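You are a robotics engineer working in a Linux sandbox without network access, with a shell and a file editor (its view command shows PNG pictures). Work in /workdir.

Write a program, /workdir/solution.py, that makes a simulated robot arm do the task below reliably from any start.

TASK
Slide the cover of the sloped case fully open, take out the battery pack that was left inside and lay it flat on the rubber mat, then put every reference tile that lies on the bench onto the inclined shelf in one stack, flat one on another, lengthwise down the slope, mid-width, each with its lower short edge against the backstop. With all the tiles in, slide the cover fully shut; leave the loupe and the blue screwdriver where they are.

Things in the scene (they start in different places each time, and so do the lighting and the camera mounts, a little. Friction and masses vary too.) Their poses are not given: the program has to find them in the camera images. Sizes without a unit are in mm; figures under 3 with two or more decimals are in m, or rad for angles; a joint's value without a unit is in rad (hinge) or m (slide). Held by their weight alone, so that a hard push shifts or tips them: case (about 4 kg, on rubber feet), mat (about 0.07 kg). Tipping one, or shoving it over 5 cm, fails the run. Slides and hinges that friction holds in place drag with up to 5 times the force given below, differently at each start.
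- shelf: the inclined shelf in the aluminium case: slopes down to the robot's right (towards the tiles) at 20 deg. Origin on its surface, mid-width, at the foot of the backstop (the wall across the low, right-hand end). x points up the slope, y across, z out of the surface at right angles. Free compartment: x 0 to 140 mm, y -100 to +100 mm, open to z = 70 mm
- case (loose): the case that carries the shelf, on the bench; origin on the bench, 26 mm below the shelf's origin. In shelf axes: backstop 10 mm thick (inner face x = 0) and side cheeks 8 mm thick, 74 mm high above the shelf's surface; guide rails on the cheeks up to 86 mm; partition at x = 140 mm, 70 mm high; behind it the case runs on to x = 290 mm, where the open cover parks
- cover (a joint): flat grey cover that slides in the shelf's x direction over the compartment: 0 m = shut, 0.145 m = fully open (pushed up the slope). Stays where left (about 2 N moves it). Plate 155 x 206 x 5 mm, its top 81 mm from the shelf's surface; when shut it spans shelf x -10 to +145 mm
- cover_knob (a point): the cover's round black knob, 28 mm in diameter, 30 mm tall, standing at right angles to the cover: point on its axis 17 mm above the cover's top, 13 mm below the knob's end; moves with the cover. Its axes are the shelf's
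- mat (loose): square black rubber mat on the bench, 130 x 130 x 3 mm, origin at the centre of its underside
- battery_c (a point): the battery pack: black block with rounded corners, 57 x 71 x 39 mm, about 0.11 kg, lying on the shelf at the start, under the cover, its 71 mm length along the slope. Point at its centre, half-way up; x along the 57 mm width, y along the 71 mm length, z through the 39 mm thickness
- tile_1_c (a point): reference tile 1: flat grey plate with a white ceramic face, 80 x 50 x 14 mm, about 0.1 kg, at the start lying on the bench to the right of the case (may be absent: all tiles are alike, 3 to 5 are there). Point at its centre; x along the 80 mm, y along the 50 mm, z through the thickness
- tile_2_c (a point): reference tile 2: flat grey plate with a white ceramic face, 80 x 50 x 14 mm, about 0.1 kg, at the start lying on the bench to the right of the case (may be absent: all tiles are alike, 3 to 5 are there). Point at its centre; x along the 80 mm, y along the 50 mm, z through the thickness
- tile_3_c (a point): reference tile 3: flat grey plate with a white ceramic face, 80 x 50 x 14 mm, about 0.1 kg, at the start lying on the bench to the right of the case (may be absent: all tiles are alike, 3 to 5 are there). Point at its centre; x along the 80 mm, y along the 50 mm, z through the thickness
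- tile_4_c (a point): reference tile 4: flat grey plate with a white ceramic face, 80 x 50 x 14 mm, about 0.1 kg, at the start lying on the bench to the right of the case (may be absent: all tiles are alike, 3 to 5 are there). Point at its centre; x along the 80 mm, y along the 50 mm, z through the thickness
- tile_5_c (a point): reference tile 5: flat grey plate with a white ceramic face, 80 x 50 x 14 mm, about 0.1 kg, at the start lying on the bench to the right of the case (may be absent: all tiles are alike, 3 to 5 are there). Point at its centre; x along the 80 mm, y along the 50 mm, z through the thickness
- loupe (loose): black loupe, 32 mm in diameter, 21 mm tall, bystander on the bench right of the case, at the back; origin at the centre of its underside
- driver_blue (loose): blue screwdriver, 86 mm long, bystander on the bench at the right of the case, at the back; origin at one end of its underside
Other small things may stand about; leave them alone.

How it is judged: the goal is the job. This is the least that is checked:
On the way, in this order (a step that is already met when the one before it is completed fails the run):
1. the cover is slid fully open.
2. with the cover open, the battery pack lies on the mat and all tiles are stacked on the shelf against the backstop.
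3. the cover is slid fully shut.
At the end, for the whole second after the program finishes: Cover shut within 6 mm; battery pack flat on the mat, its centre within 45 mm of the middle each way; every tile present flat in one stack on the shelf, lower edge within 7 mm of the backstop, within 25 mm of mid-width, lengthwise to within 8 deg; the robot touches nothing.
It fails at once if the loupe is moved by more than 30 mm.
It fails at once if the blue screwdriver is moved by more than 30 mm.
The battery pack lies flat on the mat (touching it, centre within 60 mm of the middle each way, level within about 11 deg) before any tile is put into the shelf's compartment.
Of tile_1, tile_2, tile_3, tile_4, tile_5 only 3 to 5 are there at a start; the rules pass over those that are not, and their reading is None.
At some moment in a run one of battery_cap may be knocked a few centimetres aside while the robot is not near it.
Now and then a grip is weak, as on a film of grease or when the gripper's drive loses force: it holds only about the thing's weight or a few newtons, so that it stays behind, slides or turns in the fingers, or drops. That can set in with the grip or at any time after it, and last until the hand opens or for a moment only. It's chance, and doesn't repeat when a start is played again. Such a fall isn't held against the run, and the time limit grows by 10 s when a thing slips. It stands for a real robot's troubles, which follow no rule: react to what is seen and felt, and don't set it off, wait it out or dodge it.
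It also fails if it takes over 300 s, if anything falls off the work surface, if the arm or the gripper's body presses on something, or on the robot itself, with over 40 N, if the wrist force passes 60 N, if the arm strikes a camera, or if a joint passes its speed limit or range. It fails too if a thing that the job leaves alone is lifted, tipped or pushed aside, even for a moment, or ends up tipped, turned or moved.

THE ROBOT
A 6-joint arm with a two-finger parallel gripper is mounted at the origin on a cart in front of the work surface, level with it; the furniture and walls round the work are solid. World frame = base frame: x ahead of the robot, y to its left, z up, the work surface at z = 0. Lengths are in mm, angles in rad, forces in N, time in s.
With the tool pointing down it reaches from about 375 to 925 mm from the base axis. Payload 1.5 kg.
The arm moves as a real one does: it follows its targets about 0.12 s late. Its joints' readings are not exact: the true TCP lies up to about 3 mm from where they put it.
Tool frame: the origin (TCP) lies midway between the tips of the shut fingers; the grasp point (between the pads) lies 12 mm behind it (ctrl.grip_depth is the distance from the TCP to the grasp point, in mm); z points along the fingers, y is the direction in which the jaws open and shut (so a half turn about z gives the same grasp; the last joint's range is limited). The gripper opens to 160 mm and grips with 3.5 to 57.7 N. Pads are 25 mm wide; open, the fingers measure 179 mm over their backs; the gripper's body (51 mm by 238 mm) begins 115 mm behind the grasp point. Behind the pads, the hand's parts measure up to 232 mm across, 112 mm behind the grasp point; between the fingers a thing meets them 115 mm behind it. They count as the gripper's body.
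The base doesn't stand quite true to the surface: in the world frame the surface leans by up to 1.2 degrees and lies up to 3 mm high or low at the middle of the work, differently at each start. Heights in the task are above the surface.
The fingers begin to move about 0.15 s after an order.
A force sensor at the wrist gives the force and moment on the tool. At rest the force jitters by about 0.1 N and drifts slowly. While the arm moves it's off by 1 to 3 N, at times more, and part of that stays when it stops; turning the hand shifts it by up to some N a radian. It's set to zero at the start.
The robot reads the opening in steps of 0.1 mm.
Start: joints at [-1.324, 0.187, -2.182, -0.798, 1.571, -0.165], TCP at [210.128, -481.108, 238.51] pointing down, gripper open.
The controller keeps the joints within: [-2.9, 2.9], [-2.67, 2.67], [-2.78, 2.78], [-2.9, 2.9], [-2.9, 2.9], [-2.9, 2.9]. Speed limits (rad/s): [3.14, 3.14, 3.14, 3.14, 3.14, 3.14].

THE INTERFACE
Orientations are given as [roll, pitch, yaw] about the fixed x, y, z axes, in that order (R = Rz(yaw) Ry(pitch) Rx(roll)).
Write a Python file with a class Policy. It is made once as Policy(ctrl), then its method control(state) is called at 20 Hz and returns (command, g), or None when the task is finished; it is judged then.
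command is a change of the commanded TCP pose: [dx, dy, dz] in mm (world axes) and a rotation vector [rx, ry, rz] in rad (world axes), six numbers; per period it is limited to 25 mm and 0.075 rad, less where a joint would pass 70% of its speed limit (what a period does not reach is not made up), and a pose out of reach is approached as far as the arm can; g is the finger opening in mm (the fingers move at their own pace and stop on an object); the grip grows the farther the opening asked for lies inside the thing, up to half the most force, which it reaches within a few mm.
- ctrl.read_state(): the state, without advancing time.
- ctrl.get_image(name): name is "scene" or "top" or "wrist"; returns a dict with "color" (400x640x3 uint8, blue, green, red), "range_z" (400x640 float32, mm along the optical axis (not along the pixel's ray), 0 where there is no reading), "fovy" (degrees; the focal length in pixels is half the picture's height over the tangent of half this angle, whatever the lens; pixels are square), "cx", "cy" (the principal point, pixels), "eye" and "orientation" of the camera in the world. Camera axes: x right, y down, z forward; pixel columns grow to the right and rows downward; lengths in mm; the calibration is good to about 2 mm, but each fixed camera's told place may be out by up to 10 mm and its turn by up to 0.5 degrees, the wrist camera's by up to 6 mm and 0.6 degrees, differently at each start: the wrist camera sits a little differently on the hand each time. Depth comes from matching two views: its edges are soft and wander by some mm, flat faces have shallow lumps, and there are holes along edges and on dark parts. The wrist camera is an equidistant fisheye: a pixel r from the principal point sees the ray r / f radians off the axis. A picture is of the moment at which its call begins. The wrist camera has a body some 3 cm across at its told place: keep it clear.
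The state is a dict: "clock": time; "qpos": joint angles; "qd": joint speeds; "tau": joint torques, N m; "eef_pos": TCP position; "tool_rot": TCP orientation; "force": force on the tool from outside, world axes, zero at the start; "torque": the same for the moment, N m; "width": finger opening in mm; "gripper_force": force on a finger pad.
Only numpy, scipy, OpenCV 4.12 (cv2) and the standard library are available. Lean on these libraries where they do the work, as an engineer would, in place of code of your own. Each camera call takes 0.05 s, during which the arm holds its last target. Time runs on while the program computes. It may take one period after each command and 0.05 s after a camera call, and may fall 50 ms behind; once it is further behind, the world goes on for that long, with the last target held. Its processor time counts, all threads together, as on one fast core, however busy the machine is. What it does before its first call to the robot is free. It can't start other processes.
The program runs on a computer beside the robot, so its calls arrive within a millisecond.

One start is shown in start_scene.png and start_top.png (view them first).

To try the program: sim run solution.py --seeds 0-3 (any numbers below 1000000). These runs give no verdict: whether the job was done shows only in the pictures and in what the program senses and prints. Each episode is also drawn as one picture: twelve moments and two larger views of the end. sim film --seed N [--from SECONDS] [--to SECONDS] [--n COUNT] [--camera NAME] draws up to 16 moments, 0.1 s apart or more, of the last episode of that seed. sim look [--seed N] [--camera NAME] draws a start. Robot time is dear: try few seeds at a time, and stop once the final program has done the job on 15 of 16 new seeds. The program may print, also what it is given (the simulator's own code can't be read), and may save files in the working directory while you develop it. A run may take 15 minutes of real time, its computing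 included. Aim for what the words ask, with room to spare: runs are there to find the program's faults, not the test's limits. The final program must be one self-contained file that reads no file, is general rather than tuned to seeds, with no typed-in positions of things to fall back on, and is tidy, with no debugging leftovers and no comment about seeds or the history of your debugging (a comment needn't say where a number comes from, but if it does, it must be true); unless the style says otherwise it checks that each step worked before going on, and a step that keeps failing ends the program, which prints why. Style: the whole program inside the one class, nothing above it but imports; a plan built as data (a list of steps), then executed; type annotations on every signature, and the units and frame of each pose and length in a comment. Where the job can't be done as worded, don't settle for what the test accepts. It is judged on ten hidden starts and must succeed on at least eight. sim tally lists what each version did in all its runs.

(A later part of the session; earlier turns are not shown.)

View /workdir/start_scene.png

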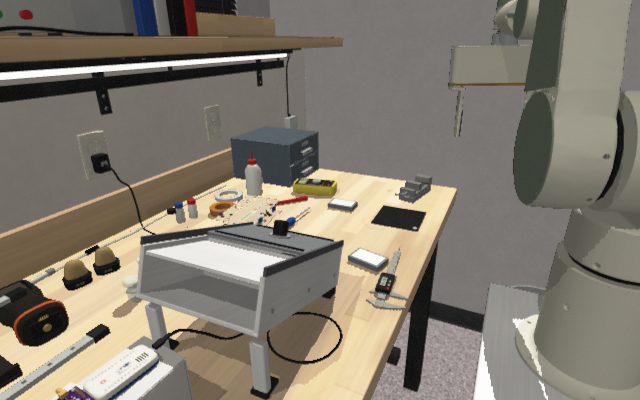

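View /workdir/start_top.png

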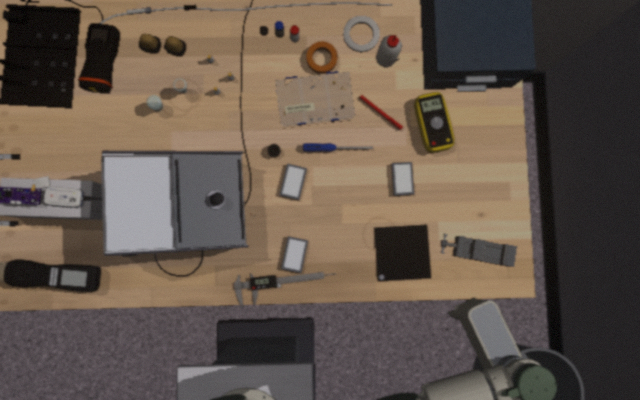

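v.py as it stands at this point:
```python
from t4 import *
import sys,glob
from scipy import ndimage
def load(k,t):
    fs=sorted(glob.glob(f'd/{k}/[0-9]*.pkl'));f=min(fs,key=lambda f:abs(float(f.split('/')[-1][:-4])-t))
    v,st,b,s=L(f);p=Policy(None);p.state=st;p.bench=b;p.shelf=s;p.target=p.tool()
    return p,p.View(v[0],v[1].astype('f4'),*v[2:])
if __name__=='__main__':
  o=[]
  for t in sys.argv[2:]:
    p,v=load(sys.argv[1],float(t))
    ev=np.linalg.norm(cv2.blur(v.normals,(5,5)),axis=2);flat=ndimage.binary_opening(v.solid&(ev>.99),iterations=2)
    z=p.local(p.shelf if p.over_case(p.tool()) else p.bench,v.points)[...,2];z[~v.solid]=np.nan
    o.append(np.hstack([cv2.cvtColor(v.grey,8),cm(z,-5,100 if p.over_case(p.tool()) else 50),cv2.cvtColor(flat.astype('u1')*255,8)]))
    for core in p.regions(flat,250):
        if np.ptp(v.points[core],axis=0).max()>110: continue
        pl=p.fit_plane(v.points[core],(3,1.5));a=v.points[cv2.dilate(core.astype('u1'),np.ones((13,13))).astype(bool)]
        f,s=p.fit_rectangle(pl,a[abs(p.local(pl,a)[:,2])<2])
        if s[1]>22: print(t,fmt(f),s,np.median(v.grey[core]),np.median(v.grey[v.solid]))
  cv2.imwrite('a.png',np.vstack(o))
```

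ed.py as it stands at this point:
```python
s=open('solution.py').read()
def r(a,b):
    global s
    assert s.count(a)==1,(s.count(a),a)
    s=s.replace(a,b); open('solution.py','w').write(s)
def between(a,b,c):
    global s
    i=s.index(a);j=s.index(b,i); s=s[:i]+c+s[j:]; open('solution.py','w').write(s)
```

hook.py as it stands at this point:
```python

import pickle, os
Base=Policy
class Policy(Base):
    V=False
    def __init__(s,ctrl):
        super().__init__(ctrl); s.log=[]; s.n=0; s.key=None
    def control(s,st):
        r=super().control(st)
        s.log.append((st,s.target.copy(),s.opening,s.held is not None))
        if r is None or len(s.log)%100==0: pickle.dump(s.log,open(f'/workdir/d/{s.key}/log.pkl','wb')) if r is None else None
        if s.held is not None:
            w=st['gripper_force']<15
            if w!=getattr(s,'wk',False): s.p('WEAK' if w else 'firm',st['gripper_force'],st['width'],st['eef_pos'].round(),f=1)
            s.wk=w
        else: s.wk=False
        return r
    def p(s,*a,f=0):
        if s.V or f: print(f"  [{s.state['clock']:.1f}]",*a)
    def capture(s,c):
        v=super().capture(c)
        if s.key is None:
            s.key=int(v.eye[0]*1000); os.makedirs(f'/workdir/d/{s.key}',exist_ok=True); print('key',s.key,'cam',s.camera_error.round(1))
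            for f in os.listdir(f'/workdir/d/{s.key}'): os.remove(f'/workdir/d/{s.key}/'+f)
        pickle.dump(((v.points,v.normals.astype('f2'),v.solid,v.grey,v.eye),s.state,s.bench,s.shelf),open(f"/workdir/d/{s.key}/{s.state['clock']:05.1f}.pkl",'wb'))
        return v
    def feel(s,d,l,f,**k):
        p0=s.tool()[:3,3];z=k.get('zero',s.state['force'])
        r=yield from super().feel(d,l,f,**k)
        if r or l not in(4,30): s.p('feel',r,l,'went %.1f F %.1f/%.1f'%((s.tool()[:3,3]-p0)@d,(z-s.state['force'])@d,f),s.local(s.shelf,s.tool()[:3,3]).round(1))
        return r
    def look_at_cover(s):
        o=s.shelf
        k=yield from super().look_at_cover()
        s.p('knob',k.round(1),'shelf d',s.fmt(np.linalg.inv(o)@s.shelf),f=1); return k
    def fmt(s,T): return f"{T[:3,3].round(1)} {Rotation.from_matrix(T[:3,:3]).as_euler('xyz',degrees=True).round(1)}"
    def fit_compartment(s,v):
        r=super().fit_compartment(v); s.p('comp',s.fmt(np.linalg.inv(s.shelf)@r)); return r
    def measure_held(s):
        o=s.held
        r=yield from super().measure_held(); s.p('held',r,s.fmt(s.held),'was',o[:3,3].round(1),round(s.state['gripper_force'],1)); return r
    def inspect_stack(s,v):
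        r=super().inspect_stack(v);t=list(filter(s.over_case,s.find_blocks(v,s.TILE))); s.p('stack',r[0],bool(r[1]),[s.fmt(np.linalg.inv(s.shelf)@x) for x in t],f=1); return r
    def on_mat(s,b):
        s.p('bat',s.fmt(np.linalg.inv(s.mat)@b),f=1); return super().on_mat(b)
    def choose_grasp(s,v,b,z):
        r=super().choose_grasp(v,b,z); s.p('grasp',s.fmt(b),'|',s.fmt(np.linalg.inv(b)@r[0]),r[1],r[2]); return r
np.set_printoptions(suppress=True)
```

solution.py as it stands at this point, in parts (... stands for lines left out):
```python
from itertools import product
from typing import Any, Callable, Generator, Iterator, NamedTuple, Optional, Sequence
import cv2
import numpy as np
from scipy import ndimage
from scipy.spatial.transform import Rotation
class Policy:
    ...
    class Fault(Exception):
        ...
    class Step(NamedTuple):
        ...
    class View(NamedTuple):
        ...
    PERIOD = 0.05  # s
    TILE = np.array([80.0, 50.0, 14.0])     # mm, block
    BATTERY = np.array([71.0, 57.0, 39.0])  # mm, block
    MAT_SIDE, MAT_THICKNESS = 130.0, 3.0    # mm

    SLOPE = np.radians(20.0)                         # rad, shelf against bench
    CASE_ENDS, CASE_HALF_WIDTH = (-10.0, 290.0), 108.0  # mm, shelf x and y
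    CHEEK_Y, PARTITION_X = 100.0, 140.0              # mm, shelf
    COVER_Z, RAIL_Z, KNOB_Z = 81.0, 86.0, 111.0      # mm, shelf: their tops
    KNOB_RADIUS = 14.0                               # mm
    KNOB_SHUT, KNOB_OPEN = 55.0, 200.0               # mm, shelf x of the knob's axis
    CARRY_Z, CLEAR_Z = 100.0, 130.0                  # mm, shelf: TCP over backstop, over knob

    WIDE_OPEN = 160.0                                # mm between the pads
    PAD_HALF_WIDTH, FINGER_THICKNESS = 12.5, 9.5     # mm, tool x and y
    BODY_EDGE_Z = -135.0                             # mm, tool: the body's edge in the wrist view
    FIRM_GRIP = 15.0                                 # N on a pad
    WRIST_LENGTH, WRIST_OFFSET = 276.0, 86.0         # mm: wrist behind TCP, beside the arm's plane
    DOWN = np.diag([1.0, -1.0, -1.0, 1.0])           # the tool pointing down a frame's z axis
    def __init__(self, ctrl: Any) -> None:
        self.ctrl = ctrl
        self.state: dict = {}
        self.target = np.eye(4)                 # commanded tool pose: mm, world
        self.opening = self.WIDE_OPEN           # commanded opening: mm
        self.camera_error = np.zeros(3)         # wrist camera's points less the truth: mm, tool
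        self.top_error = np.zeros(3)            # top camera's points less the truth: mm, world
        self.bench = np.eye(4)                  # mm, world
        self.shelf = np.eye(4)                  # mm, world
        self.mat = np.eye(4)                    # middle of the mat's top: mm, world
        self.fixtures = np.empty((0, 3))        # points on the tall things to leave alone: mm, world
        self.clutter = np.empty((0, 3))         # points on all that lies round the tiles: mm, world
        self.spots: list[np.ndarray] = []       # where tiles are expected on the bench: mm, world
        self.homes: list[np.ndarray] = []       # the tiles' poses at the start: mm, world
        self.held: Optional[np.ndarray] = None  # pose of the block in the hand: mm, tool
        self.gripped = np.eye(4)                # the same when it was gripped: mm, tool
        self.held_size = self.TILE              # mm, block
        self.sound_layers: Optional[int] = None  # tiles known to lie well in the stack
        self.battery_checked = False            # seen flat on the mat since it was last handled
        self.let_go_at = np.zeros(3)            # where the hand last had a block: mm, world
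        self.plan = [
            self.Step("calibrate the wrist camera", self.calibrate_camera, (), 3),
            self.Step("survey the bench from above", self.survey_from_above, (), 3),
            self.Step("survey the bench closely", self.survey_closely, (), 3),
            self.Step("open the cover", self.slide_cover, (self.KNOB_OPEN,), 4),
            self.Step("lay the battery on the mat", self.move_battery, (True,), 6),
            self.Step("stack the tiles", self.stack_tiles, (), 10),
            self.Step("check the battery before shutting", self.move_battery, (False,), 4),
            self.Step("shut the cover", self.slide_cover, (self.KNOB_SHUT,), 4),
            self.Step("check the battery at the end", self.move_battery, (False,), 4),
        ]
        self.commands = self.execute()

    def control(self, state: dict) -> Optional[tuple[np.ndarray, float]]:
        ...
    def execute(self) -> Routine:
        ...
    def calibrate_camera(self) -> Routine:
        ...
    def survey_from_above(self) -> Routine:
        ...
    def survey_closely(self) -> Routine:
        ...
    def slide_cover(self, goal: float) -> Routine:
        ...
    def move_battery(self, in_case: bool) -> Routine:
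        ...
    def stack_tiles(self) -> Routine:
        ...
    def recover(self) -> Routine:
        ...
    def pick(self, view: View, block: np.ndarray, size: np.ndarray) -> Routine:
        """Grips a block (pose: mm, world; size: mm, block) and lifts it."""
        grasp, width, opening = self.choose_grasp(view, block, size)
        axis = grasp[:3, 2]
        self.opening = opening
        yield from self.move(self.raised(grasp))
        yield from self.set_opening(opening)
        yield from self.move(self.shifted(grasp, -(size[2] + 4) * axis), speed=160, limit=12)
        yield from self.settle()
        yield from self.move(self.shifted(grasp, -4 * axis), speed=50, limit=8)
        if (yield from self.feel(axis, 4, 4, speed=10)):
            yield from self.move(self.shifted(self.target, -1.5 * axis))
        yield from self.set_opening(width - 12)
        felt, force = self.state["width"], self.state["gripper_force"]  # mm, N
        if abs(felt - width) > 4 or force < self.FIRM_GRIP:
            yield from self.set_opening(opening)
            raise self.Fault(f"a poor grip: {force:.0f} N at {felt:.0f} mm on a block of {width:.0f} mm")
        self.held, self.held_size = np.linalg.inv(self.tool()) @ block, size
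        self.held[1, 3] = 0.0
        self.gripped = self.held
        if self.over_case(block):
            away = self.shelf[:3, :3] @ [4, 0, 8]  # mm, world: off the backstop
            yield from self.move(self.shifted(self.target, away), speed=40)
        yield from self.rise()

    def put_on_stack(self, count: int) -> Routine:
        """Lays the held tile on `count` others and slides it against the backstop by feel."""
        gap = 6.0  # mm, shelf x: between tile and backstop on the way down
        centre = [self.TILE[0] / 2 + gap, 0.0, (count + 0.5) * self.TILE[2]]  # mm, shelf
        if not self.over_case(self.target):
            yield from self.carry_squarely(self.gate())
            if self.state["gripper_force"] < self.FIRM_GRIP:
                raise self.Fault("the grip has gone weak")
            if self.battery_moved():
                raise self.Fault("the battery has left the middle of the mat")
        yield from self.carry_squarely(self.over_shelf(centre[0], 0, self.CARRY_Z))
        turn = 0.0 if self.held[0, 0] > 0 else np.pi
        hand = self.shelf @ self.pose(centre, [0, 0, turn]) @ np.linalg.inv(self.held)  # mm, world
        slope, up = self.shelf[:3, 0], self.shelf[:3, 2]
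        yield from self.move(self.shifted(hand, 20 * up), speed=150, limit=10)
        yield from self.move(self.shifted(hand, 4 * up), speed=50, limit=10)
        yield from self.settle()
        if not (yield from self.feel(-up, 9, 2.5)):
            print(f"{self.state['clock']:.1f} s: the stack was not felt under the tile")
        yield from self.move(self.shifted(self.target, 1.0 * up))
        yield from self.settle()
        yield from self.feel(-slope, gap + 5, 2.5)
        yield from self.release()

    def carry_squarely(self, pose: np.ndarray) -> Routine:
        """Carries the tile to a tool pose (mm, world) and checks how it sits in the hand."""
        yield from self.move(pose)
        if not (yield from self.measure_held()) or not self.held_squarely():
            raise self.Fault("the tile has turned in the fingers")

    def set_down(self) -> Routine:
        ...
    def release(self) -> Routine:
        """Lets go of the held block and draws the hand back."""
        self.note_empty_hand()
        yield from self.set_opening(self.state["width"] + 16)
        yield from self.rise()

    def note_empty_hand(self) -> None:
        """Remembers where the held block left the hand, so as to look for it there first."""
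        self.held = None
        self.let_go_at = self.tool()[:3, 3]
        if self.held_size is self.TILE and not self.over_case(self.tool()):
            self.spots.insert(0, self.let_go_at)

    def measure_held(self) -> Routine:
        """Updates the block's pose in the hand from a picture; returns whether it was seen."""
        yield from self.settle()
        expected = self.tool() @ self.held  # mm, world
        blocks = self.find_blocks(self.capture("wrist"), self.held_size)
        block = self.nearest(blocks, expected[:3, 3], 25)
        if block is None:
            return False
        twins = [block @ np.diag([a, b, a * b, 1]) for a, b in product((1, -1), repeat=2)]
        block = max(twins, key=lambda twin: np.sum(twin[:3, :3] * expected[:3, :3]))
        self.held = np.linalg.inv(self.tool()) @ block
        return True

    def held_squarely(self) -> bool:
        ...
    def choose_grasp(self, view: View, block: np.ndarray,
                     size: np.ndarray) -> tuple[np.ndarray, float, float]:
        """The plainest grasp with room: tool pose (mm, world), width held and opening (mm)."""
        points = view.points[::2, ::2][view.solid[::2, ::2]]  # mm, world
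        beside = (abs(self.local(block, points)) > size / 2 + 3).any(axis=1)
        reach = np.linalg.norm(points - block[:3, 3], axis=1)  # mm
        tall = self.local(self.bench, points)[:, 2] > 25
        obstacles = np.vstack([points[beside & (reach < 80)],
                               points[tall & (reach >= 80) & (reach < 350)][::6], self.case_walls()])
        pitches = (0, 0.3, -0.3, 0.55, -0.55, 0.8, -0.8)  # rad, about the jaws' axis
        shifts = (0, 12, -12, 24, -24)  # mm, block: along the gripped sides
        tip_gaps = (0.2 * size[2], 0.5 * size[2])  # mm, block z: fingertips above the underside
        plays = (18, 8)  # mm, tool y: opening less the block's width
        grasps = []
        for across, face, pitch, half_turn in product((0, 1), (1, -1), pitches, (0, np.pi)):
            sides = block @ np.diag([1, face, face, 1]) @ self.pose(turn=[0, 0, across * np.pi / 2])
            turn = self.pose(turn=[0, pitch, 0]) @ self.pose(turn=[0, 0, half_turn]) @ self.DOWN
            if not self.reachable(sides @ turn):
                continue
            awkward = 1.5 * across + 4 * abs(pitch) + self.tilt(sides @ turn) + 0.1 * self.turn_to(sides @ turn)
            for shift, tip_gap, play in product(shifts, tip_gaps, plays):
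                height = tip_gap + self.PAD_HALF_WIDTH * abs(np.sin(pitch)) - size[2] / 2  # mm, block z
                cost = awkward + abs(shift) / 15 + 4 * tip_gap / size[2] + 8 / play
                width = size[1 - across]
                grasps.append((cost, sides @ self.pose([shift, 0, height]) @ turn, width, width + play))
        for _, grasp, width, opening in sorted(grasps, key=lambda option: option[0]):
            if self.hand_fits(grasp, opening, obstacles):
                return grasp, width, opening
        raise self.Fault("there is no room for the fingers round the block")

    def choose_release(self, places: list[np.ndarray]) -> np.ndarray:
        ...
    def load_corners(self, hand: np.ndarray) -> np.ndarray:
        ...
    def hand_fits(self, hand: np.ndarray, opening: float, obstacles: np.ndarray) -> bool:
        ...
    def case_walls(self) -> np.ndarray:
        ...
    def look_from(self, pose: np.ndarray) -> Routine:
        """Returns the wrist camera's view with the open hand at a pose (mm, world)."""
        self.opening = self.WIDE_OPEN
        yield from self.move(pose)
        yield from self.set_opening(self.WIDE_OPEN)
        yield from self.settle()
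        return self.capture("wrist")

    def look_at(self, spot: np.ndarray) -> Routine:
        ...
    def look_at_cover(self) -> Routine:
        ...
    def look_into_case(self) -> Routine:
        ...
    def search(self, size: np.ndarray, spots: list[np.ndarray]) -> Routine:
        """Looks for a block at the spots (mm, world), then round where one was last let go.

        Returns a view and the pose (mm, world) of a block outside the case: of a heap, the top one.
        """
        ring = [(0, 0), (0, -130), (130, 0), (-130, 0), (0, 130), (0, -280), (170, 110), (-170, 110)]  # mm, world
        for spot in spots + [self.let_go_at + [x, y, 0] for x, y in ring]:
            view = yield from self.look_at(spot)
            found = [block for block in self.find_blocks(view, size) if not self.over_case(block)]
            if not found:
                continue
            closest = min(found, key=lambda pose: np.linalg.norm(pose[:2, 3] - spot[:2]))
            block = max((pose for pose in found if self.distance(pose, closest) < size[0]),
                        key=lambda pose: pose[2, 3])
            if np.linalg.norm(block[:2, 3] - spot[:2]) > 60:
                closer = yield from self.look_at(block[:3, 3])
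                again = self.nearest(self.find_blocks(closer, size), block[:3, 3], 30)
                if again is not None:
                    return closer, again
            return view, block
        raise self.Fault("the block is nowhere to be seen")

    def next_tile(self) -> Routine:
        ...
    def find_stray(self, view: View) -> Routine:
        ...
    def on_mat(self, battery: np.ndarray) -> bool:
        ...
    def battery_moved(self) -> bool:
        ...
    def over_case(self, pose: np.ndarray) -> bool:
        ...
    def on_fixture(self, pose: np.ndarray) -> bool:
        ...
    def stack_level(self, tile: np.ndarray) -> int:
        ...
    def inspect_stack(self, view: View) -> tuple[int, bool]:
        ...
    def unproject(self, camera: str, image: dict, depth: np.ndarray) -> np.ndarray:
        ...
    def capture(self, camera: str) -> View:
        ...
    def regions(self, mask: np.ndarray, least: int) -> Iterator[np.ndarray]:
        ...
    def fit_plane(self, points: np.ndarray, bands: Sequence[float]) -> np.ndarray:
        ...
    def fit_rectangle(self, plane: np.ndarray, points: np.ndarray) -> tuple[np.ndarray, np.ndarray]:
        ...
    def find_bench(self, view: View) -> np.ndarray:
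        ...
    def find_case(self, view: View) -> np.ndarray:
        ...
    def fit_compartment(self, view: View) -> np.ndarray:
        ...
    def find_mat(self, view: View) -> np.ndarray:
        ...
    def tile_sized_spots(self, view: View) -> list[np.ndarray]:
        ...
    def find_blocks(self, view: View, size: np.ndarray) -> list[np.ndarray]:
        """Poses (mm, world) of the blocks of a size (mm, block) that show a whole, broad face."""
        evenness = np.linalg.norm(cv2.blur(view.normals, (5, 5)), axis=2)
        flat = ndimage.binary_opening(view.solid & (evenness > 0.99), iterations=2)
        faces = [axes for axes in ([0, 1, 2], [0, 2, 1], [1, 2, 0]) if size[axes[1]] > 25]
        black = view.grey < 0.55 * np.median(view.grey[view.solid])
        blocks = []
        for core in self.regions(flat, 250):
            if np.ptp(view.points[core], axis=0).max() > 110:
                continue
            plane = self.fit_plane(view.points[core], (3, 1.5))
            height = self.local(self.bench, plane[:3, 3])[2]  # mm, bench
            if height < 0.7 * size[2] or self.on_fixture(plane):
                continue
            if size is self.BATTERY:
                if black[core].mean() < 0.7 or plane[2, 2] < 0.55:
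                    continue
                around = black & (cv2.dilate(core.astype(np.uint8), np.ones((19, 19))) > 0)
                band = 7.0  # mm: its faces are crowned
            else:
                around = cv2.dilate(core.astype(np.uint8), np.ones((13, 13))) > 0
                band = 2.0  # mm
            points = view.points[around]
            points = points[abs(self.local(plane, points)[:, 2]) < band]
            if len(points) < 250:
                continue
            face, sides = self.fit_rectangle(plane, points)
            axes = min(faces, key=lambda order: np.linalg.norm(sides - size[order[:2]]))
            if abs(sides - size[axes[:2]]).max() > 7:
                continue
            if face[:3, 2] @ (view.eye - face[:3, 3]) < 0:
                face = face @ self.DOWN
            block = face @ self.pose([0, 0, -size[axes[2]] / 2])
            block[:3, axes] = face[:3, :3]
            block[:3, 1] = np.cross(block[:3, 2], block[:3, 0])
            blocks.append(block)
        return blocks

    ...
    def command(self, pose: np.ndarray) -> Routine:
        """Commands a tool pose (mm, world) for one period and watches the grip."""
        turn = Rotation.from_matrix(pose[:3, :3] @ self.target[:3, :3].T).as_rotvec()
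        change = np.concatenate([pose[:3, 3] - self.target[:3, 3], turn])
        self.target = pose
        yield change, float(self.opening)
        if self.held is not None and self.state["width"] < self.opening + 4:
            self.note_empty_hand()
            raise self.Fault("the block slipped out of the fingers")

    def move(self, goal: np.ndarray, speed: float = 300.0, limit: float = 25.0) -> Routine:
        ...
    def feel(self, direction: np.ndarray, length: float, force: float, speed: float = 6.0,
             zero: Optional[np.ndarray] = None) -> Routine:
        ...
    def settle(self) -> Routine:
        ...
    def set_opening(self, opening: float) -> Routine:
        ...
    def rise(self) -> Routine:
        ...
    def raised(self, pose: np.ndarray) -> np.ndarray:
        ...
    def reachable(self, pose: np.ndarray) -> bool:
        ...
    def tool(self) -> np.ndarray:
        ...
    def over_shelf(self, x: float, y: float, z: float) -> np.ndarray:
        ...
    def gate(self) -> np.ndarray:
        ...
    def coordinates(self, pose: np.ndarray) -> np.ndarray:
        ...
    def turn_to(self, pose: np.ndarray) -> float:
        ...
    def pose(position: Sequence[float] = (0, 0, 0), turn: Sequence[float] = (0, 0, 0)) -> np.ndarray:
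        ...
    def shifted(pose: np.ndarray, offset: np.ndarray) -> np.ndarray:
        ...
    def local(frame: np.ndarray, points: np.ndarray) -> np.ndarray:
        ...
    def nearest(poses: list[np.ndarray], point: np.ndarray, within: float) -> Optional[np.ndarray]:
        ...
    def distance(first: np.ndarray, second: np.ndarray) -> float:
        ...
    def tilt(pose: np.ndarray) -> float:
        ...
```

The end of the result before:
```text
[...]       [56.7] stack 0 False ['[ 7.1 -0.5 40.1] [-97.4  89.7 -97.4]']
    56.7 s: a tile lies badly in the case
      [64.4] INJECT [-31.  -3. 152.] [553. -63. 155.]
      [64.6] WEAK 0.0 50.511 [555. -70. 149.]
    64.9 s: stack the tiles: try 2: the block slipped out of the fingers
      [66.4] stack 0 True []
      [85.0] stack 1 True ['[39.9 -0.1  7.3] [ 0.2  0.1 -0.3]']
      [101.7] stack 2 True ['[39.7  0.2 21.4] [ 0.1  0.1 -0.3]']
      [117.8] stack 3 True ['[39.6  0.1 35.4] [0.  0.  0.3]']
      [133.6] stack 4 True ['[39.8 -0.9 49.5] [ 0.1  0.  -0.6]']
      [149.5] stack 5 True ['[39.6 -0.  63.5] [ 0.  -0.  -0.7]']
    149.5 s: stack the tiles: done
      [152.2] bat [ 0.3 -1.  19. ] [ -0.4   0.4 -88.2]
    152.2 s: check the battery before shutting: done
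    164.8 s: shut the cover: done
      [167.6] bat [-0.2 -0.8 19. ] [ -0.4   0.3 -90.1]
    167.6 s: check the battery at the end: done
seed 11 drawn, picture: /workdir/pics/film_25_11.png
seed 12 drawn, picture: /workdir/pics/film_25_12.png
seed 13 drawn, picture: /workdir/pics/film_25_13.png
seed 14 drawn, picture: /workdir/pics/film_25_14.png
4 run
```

```bash
cd /workdir; ls d/389454 | tr '\n' ' '; python3 v.py 389454 62 63.3 64.9 134.9 | awk '{print}' | grep -E '\[ ?5[0-9][0-9]' ; cp a.png b.png; python3 v.py 446059 99.3 >/dev/null; python3 -c "
import cv2,numpy as np
cv2.imwrite('a.png',cv2.resize(np.vstack([cv2.imread('b.png'),cv2.imread('a.png')]),None,fx=.8,fy=.8))"
```

View /workdir/a.png

```text
000.3.pkl 002.2.pkl 003.6.pkl 005.8.pkl 015.6.pkl 016.9.pkl 022.2.pkl 025.4.pkl 031.2.pkl 033.9.pkl 036.2.pkl 042.2.pkl 043.6.pkl 050.2.pkl 052.6.pkl 058.4.pkl 059.9.pkl 062.0.pkl 063.2.pkl 064.7.pkl 065.8.pkl 067.2.pkl 068.2.pkl 069.2.pkl 070.6.pkl 072.0.pkl 073.3.pkl 074.6.pkl 075.7.pkl 076.7.pkl 078.0.pkl 079.5.pkl 080.7.pkl 082.0.pkl 083.1.pkl 084.1.pkl 085.4.pkl 086.8.pkl 088.1.pkl 089.4.pkl 090.5.pkl 091.5.pkl 092.8.pkl 094.2.pkl 095.4.pkl 096.7.pkl 097.8.pkl 098.8.pkl 100.0.pkl 101.5.pkl 102.7.pkl 104.0.pkl 105.2.pkl 106.2.pkl 107.5.pkl 108.9.pkl 114.6.pkl 117.5.pkl 123.4.pkl 125.8.pkl 131.7.pkl 134.9.pkl 136.2.pkl 137.6.pkl log.pkl 62 [534.9 189.6 196.8] [  4.2 -18.8  73.4] [25.5 25. ] 43.0 134.0
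62 [529.3  93.3  60.2] [-19.5   0.5 175.6] [47.6 34.1] 231.0 134.0
62 [527.4  49.7  84.5] [-0.4 40.7 86.2] [87.8 48.9] 206.0 134.0
62 [587.8  22.4  64.3] [-4.4 70.7 81.7] [80.3 71.7] 84.0 134.0
63.3 [529.6  93.1  60.3] [-19.6   0.4 175.7] [47.5 33.6] 216.0 176.0
63.3 [527.5  50.1  84. ] [ 0.1 40.8 87.2] [90.  48.1] 192.0 176.0
63.3 [585.5  -0.9   0.9] [  0.8   0.7 175.9] [124.3  26.9] 205.0 176.0
64.9 [535.4 190.3 197. ] [ -5.6 -18.5 105.2] [25.3 24.3] 42.0 136.0
64.9 [529.6  92.8  59.7] [-19.4   0.  174.5] [47.3 36.7] 163.0 136.0
64.9 [527.6  49.6  84.8] [-1.1 40.3 83.4] [87.7 47.7] 146.0 136.0
64.9 [587.8  22.8  63.2] [-3.8 70.5 82.3] [77.6 72.7] 122.0 136.0
134.9 [535.3 189.6 196.8] [-20.3  -0.1 176.7] [25.3 25.1] 43.0 134.0
134.9 [528.4  80.2  55.5] [ -0.3 -19.5  85.7] [62.3 47.9] 231.0 134.0
134.9 [520.7  38.6  79.3] [-4.2 65.6 81.7] [88.6 48.5] 102.0 134.0
134.9 [584.5  22.9  63.2] [ 70.7   0.7 176.3] [79.2 77.9] 84.0 134.0
```

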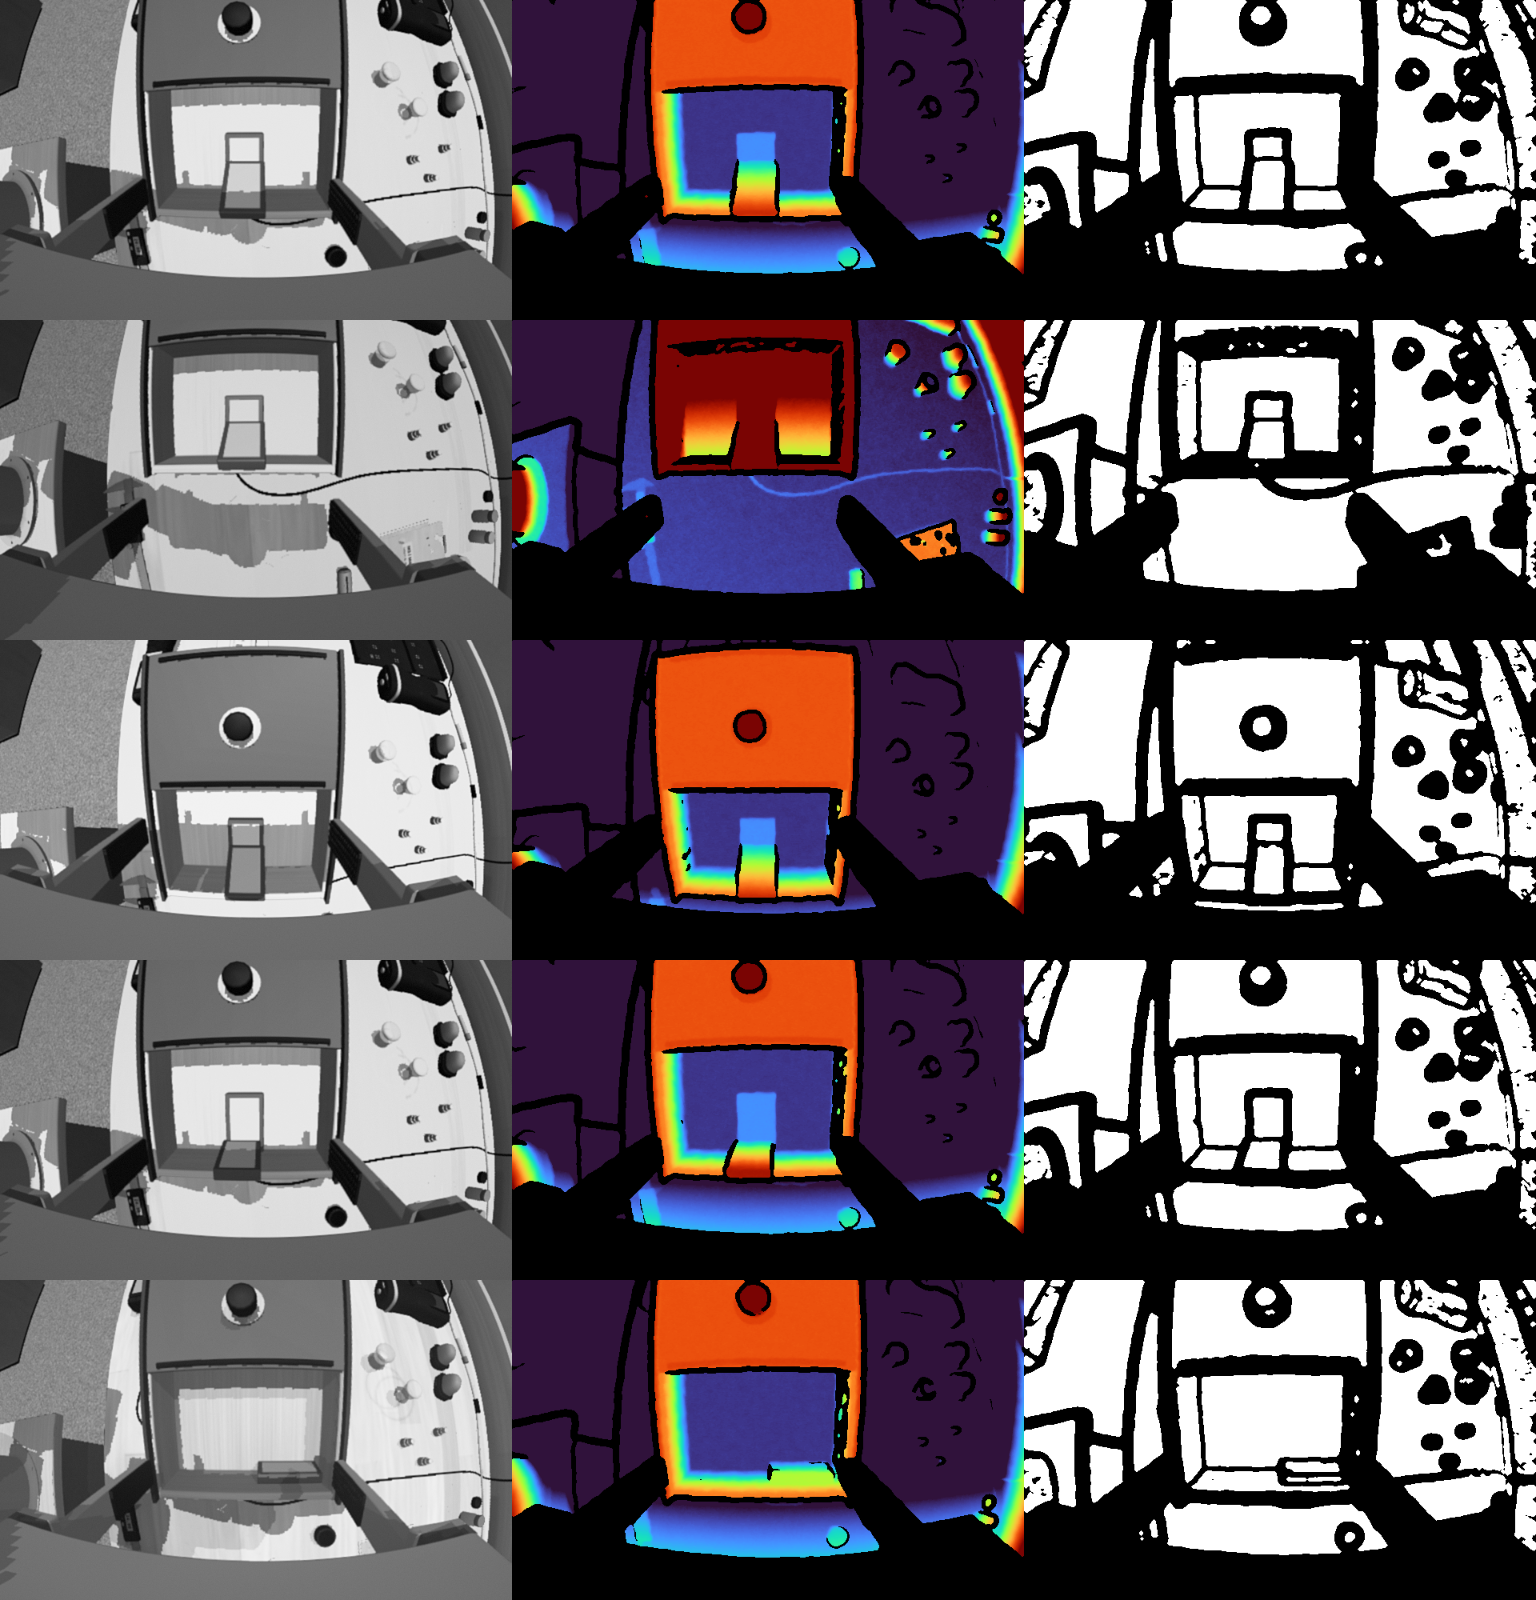

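```bash
cd /workdir; python3 - <<'E'
from ed import *
r('''            if abs(sides - size[axes[:2]]).max() > 7:
                continue
            if face[:3, 2] @ (view.eye - face[:3, 3]) < 0:
''','''            eye = self.local(face, view.eye)  # mm, face
            facing = eye[2] / np.linalg.norm(eye)
            if abs(sides - size[axes[:2]]).max() > 7 / max(abs(facing), 0.55):
                continue
            if facing < 0:
''')
r('''        grasp, width, opening = self.choose_grasp(view, block, size)
''','''        choice = self.choose_grasp(view, block, size)
        if choice is None:
            yield from self.drag_clear(block, size)
            raise self.Fault("there was no room for the fingers round the block")
        grasp, width, opening = choice
''')
r('''        raise self.Fault("there is no room for the fingers round the block")
''','''        return None
''')
r("-> tuple[np.ndarray, float, float]:","-> Optional[tuple[np.ndarray, float, float]]:")
r('''        self.held, self.held_size = np.linalg''','''        if block[:3, 2] @ axis > 0:
            block = block @ self.DOWN
        self.held, self.held_size = np.linalg''')
r('''    def put_on_stack(''','''    def drag_clear(self, block: np.ndarray, size: np.ndarray) -> Routine:
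        """Draws a hemmed-in block (pose: mm, world; size: mm, block) into the open by its top."""
        inside = self.over_case(block)
        up = (self.shelf if inside else self.bench)[:3, 2]
        axis = np.argmax(abs(up @ block[:3, :3]))
        top = block[:3, 3] + block[:3, axis] * np.sign(up @ block[:3, axis]) * size[axis] / 2  # mm, world
        x, y, z = self.local(self.shelf, top)  # mm, shelf
        if inside:
            press = self.over_shelf(np.clip(x, 16, 115), np.clip(y, -85, 85), z)  # mm, world
            way = self.over_shelf(100 if x < 70 else 40, 0, z)[:3, 3] - top
        else:
            press = self.over_shelf(min(x, -27), y, z)
            way = np.mean(self.homes, axis=0)[:3, 3] - top
        way -= up * (way @ up)
        way /= np.linalg.norm(way)
        yield from self.set_opening(0.0)
        yield from self.move(self.raised(press))
        yield from self.move(self.shifted(press, -15 * press[:3, 2]), speed=80, limit=8)
        yield from self.settle()
        free = self.state["force"]
        if (yield from self.feel(press[:3, 2], 22, 3)):
            for _ in range(40):
                force = self.state["force"] - free  # N, world
                if np.linalg.norm(force) > 18:
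                    break
                give = np.clip(0.06 * (force @ up - 4), -0.5, 0.5)  # mm: keeps about 4 N on the block
                yield from self.command(self.shifted(self.target, way + give * up))

    def put_on_stack(''')
r("CARRY_Z, CLEAR_Z = 100.0, 130.0 ","CARRY_Z, CLEAR_Z = 95.0, 130.0  ")
r('''        yield from self.move(pose)
        if not (yield from self.measure_held()) or not self.held_squarely():
            raise self.Fault("the tile has turned in the fingers")''','''        yield from self.move(self.raised(pose))
        if not (yield from self.measure_held()) or not self.held_squarely():
            raise self.Fault("the tile no longer sits squarely in the fingers")''')
r('''        self.note_empty_hand()
        yield from self.set_opening''','''        self.note_empty_hand()
        yield from self.set_opening''')
between("        self.let_go_at = self.tool()[:3, 3]","    def measure_held",'''        if self.held_size is self.TILE and not self.over_case(self.tool()):
            self.spots.insert(0, self.tool()[:3, 3])

''')
r('"""Remembers where the held block left the hand, so as to look for it there first."""','"""Marks the hand as empty; a tile left over the bench is the next to be looked for."""')
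r('''            self.note_empty_hand()
            raise''','''            self.note_empty_hand()
            self.lost_at = self.tool()[:3, 3]
            raise''')
r("self.let_go_at = np.zeros(3)            # where the hand last had a block: mm, world","self.lost_at: Optional[np.ndarray] = None  # where a block last slipped out: mm, world")
between("        ring = [","            view = yield from self.look_at(spot)\n            found",'''        centre = self.mat[:3, 3] if self.lost_at is None else self.lost_at  # mm, world
        ring = [(0, 0), (0, -200), (170, 0), (-170, 0), (170, 130), (-170, 130)]  # mm, world
        for spot in spots + [centre + [x, y, 0] for x, y in ring] + [home[:3, 3] for home in self.homes]:
''')
r("then round where one was last let go.","then round the last slip, then all over.")
r("self.stack_tiles, (), 10)","self.stack_tiles, (), 12)")
r("(False,), 4),\n            self.Step(\"shut","(False,), 5),\n            self.Step(\"shut")
r("(False,), 4)","(False,), 5)")
h=open('hook.py').read()
h=h.replace("; s.p('grasp'","; r and s.p('grasp'");open('hook.py','w').write(h)
E
cat solution.py hook.py inj2.py > dev.py && sim run dev.py --seeds 12,13,15,16 | grep -v -e knob -e 'survey.*done' -e calibrate
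```

```text
seed 12: ran (172.04 s, 2.64 s of it while the program computed)
  peaks (forces smoothed over 0.04 s; joint_speed as a share of its limit): {'wrist_N': 10.53, 'joint_speed': 0.45}
  printed:
    key 389454 cam [ 1.9  0.  -5.2]
    15.6 s: open the cover: done
      [16.9] bat [ 452.2 -104.4   50.3] [  1.4 -20.6  -2. ]
      [26.2] WEAK 8.740609483793378 55.934999999999995 [ 413. -380.   36.]
      [26.3] firm 28.84731475263834 55.708999999999996 [ 413. -380.   33.]
      [29.1] bat [-1.1  1.6 18.7] [  1.1  -0.9 -86.5]
    29.1 s: lay the battery on the mat: done
      [31.8] stack 0 True []
      [48.1] stack 1 True ['[39.3 -0.   7.2] [ 0.2 -0.1  0.1]']
      [57.3] INJECT [14. -1. 96.] [524.  21. 121.]
      [57.5] WEAK 0.0 50.736999999999995 [527.  48. 131.]
    57.7 s: stack the tiles: try 1: the tile no longer sits squarely in the fingers
    58.0 s: stack the tiles: try 2: the block slipped out of the fingers
      [59.8] stack 0 False ['[23.4 -0.5 48.4] [ 0.2 58.9  0.8]']
    59.8 s: a tile lies badly in the case
      [74.3] stack 1 True ['[39.3  0.2  7.2] [ 0.2 -0.   0.1]']
      [80.3] WEAK 3.6640459299087524 49.946 [ 581. -116.    5.]
    80.5 s: stack the tiles: try 3: the block slipped out of the fingers
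      [83.3] stack 1 True ['[39.8  0.   7.1] [ 0.1 -0.1  0.1]']
      [92.8] INJECT [37.  0. 95.] [525.  43. 128.]
      [93.0] WEAK 0.0 50.736999999999995 [525.  52. 131.]
    93.1 s: stack the tiles: try 4: the tile no longer sits squarely in the fingers
    93.5 s: stack the tiles: try 5: the block slipped out of the fingers
      [95.4] stack 2 True ['[39.5  1.5 21.1] [ 0.1 -0.1 -0.5]']
      [104.7] INJECT [17.  0. 95.] [523.  25. 121.]
      [104.9] WEAK 0.0 50.736999999999995 [525.  49. 130.]
    105.2 s: stack the tiles: try 6: the tile no longer sits squarely in the fingers
    105.4 s: stack the tiles: try 7: the block slipped out of the fingers
      [107.2] stack 0 False ['[32.3  1.  57.9] [-0.  37.3  0.1]']
    107.2 s: a tile lies badly in the case
      [120.3] stack 3 True ['[39.5  0.1 35. ] [ 0.1  0.  -0.1]']
      [136.3] stack 4 True ['[39.3  0.  49. ] [ 0.  -0.1 -0.1]']
      [151.9] stack 5 True ['[39.2 -0.9 62.9] [ 0.1 -0.1 -0.2]']
    151.9 s: stack the tiles: done
      [154.7] bat [-1.3  2.6 18.5] [  1.2  -0.8 -86.4]
    154.7 s: check the battery before shutting: done
    167.5 s: shut the cover: done
      [170.5] bat [-1.6  1.7 18.5] [  1.4  -0.8 -86.4]
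    170.5 s: check the battery at the end: done
seed 13: ran (99.47 s, 1.82 s of it while the program computed)
  peaks (forces smoothed over 0.04 s; joint_speed as a share of its limit): {'wrist_N': 11.62, 'joint_speed': 0.66}
  printed:
    key 446059 cam [-0.1  3.7 -3.9]
    15.1 s: open the cover: done
      [16.4] bat [ 444.3 -117.6   54.4] [  1.7 -21.5  -0.9]
      [21.3] INJECT [ 42. -10.  82.] [558.  46. 118.]
      [21.5] WEAK 0.0 56.839 [559.  40. 133.]
    21.9 s: lay the battery on the mat: try 1: the block slipped out of the fingers
      [23.6] bat [423.3 -66.   56.7] [-108.3   -1.3   91. ]
      [31.4] INJECT [  8.   6. 144.] [540.  -6. 164.]
      [31.6] WEAK 5.53339033026532 68.026 [545. -31. 154.]
      [31.9] firm 28.692693233283535 67.009 [544. -43. 153.]
      [42.5] bat [ 0.3 -1.2 18.9] [-0.1  0.7  2. ]
    42.5 s: lay the battery on the mat: done
      [45.1] stack 0 True []
      [52.2] WEAK 10.823041945695877 49.946 [ 563. -111.   77.]
      [52.3] firm 28.869590163230896 49.607 [ 563. -110.   78.]
      [54.3] INJECT [-45.   1.  96.] [542. -39. 100.]
      [54.5] WEAK 0.0 50.623999999999995 [545.  -2. 116.]
    54.9 s: stack the tiles: try 1: the block slipped out of the fingers
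      [56.7] stack 0 True []
    65.1 s: stack the tiles: try 2: the battery has left the middle of the mat
    69.3 s: stack the tiles: try 3: the hand met something on its way
    72.5 s: stack the tiles: try 4: the hand met something on its way
    75.8 s: stack the tiles: try 5: the hand met something on its way
    78.9 s: stack the tiles: try 6: the hand met something on its way
    82.1 s: stack the tiles: try 7: the hand met something on its way
    85.3 s: stack the tiles: try 8: the hand met something on its way
    88.5 s: stack the tiles: try 9: the hand met something on its way
    91.8 s: stack the tiles: try 10: the hand met something on its way
    95.1 s: stack the tiles: try 11: the hand met something on its way
    98.2 s: stack the tiles: try 12: the hand met something on its way
    Stopping: could not stack the tiles in 12 tries.
seed 15: ran (152.37 s, 1.77 s of it while the program computed)
  peaks (forces smoothed over 0.04 s; joint_speed as a share of its limit): {'wrist_N': 15.83, 'joint_speed': 0.46}
  printed:
    key 406524 cam [ 0.4 -5.1 -4.8]
    18.0 s: open the cover: done
      [19.2] bat [ 443.1 -129.4   51.7] [  1.1 -20.2  -6.2]
      [25.5] INJECT [-27.  -5. 102.] [539. -28. 113.]
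      [25.7] WEAK 0.0 56.726 [532. -59. 101.]
    26.1 s: lay the battery on the mat: try 1: the block slipped out of the fingers
      [32.7] bat [325.1 -99.8  14.7] [  1.6  -0.8 -16.7]
      [45.3] bat [-0.4 -0.7 18.7] [-1.   0.7 89.4]
    45.3 s: lay the battery on the mat: done
      [47.9] stack 0 True []
      [52.0] bat [-20.  100.5  15.9] [  0.4  -2.6 -61.4]
      [62.3] bat [-0.5 -1.6 18.8] [-1.2  0.8 91.2]
      [71.3] INJECT [42.  1. 95.] [540.  39. 130.]
      [71.5] WEAK 0.0 50.736999999999995 [540.  43. 132.]
    71.5 s: stack the tiles: try 1: the tile no longer sits squarely in the fingers
    72.0 s: stack the tiles: try 2: the block slipped out of the fingers
      [73.8] stack 0 False ['[ 7.3 11.9 43.3] [-87.4  73.  -88.2]', '[-7.  76.3 36.9] [79.7 88.6 80.2]']
    73.8 s: a tile lies badly in the case
      [81.1] INJECT [ -9.  16. 146.] [517. -25. 160.]
      [81.3] WEAK 3.053201474986806 51.528 [519. -40. 154.]
    81.7 s: stack the tiles: try 3: the block slipped out of the fingers
      [83.8] stack 0 True []
      [100.4] stack 1 True ['[39.  -0.1  7. ] [-0.1  0.   0.1]']
      [116.3] stack 2 True ['[39.4 -0.5 21.1] [-0.1  0.   0.1]']
      [131.8] stack 3 True ['[39.4 -0.8 35.1] [-0.1  0.1 -1.5]']
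    131.8 s: stack the tiles: done
      [134.6] bat [-0.6 -1.5 18.6] [  1.2  -0.9 -88.6]
    134.6 s: check the battery before shutting: done
    147.9 s: shut the cover: done
      [150.8] bat [-0.4 -1.4 18.7] [-1.2  0.8 90.6]
    150.8 s: check the battery at the end: done
seed 16: ran (136.37 s, 1.32 s of it while the program computed)
  peaks (forces smoothed over 0.04 s; joint_speed as a share of its limit): {'wrist_N': 11.01, 'joint_speed': 0.44}
  printed:
    key 404802 cam [-3.1 -0.4 -4.1]
    15.8 s: open the cover: done
      [17.1] bat [ 421.7 -154.    54. ] [  1.2 -21.1  -6.7]
      [23.1] INJECT [-17.  -5.  99.] [540. -31. 116.]
      [23.3] WEAK 0.0 56.726 [537. -65. 104.]
    23.7 s: lay the battery on the mat: try 1: the block slipped out of the fingers
      [30.2] bat [ 295.5 -121.4   16.2] [ 1.5 -1.  -7.2]
      [36.1] WEAK 12.722694408148527 55.934999999999995 [523. -82. 109.]
      [36.2] firm 28.86145217344165 55.708999999999996 [522. -82. 109.]
      [43.0] bat [-1.  -1.8 18.5] [  1.2  -0.7 -91.3]
    43.0 s: lay the battery on the mat: done
      [45.5] stack 0 True []
      [55.0] INJECT [-26.   0.  95.] [535. -37. 109.]
      [55.2] WEAK 0.0 50.736999999999995 [536.   0. 123.]
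    55.6 s: stack the tiles: try 1: the block slipped out of the fingers
      [57.4] stack 0 False ['[ 7.5 -5.6 39.4] [55.2 89.5 55.5]']
    57.4 s: a tile lies badly in the case
      [64.1] INJECT [ 22.  -3. 154.] [539. -12. 180.]
      [64.3] WEAK 0.0 50.511 [537. -41. 170.]
    64.7 s: stack the tiles: try 2: the block slipped out of the fingers
      [66.9] stack 0 True []
      [84.5] stack 1 True ['[39.6 -1.   7. ] [-0.2 -0.1  0.1]']
      [100.6] stack 2 True ['[39.4 -0.2 21. ] [-0.1 -0.1  0.2]']
      [116.6] stack 3 True ['[39.6 -0.6 35. ] [-0.1 -0.   0.9]']
    116.6 s: stack the tiles: done
      [119.3] bat [-1.3 -2.4 18.5] [  1.2  -0.8 -91. ]
    119.3 s: check the battery before shutting: done
    132.0 s: shut the cover: done
      [134.8] bat [-1.4 -2.3 18.5] [  1.2  -0.8 -90. ]
    134.8 s: check the battery at the end: done
seed 12 drawn, picture: /workdir/pics/film_29_12.png
seed 13 drawn, picture: /workdir/pics/film_29_13.png
seed 15 drawn, picture: /workdir/pics/film_29_15.png
seed 16 drawn, picture: /workdir/pics/film_29_16.png
4 run
```

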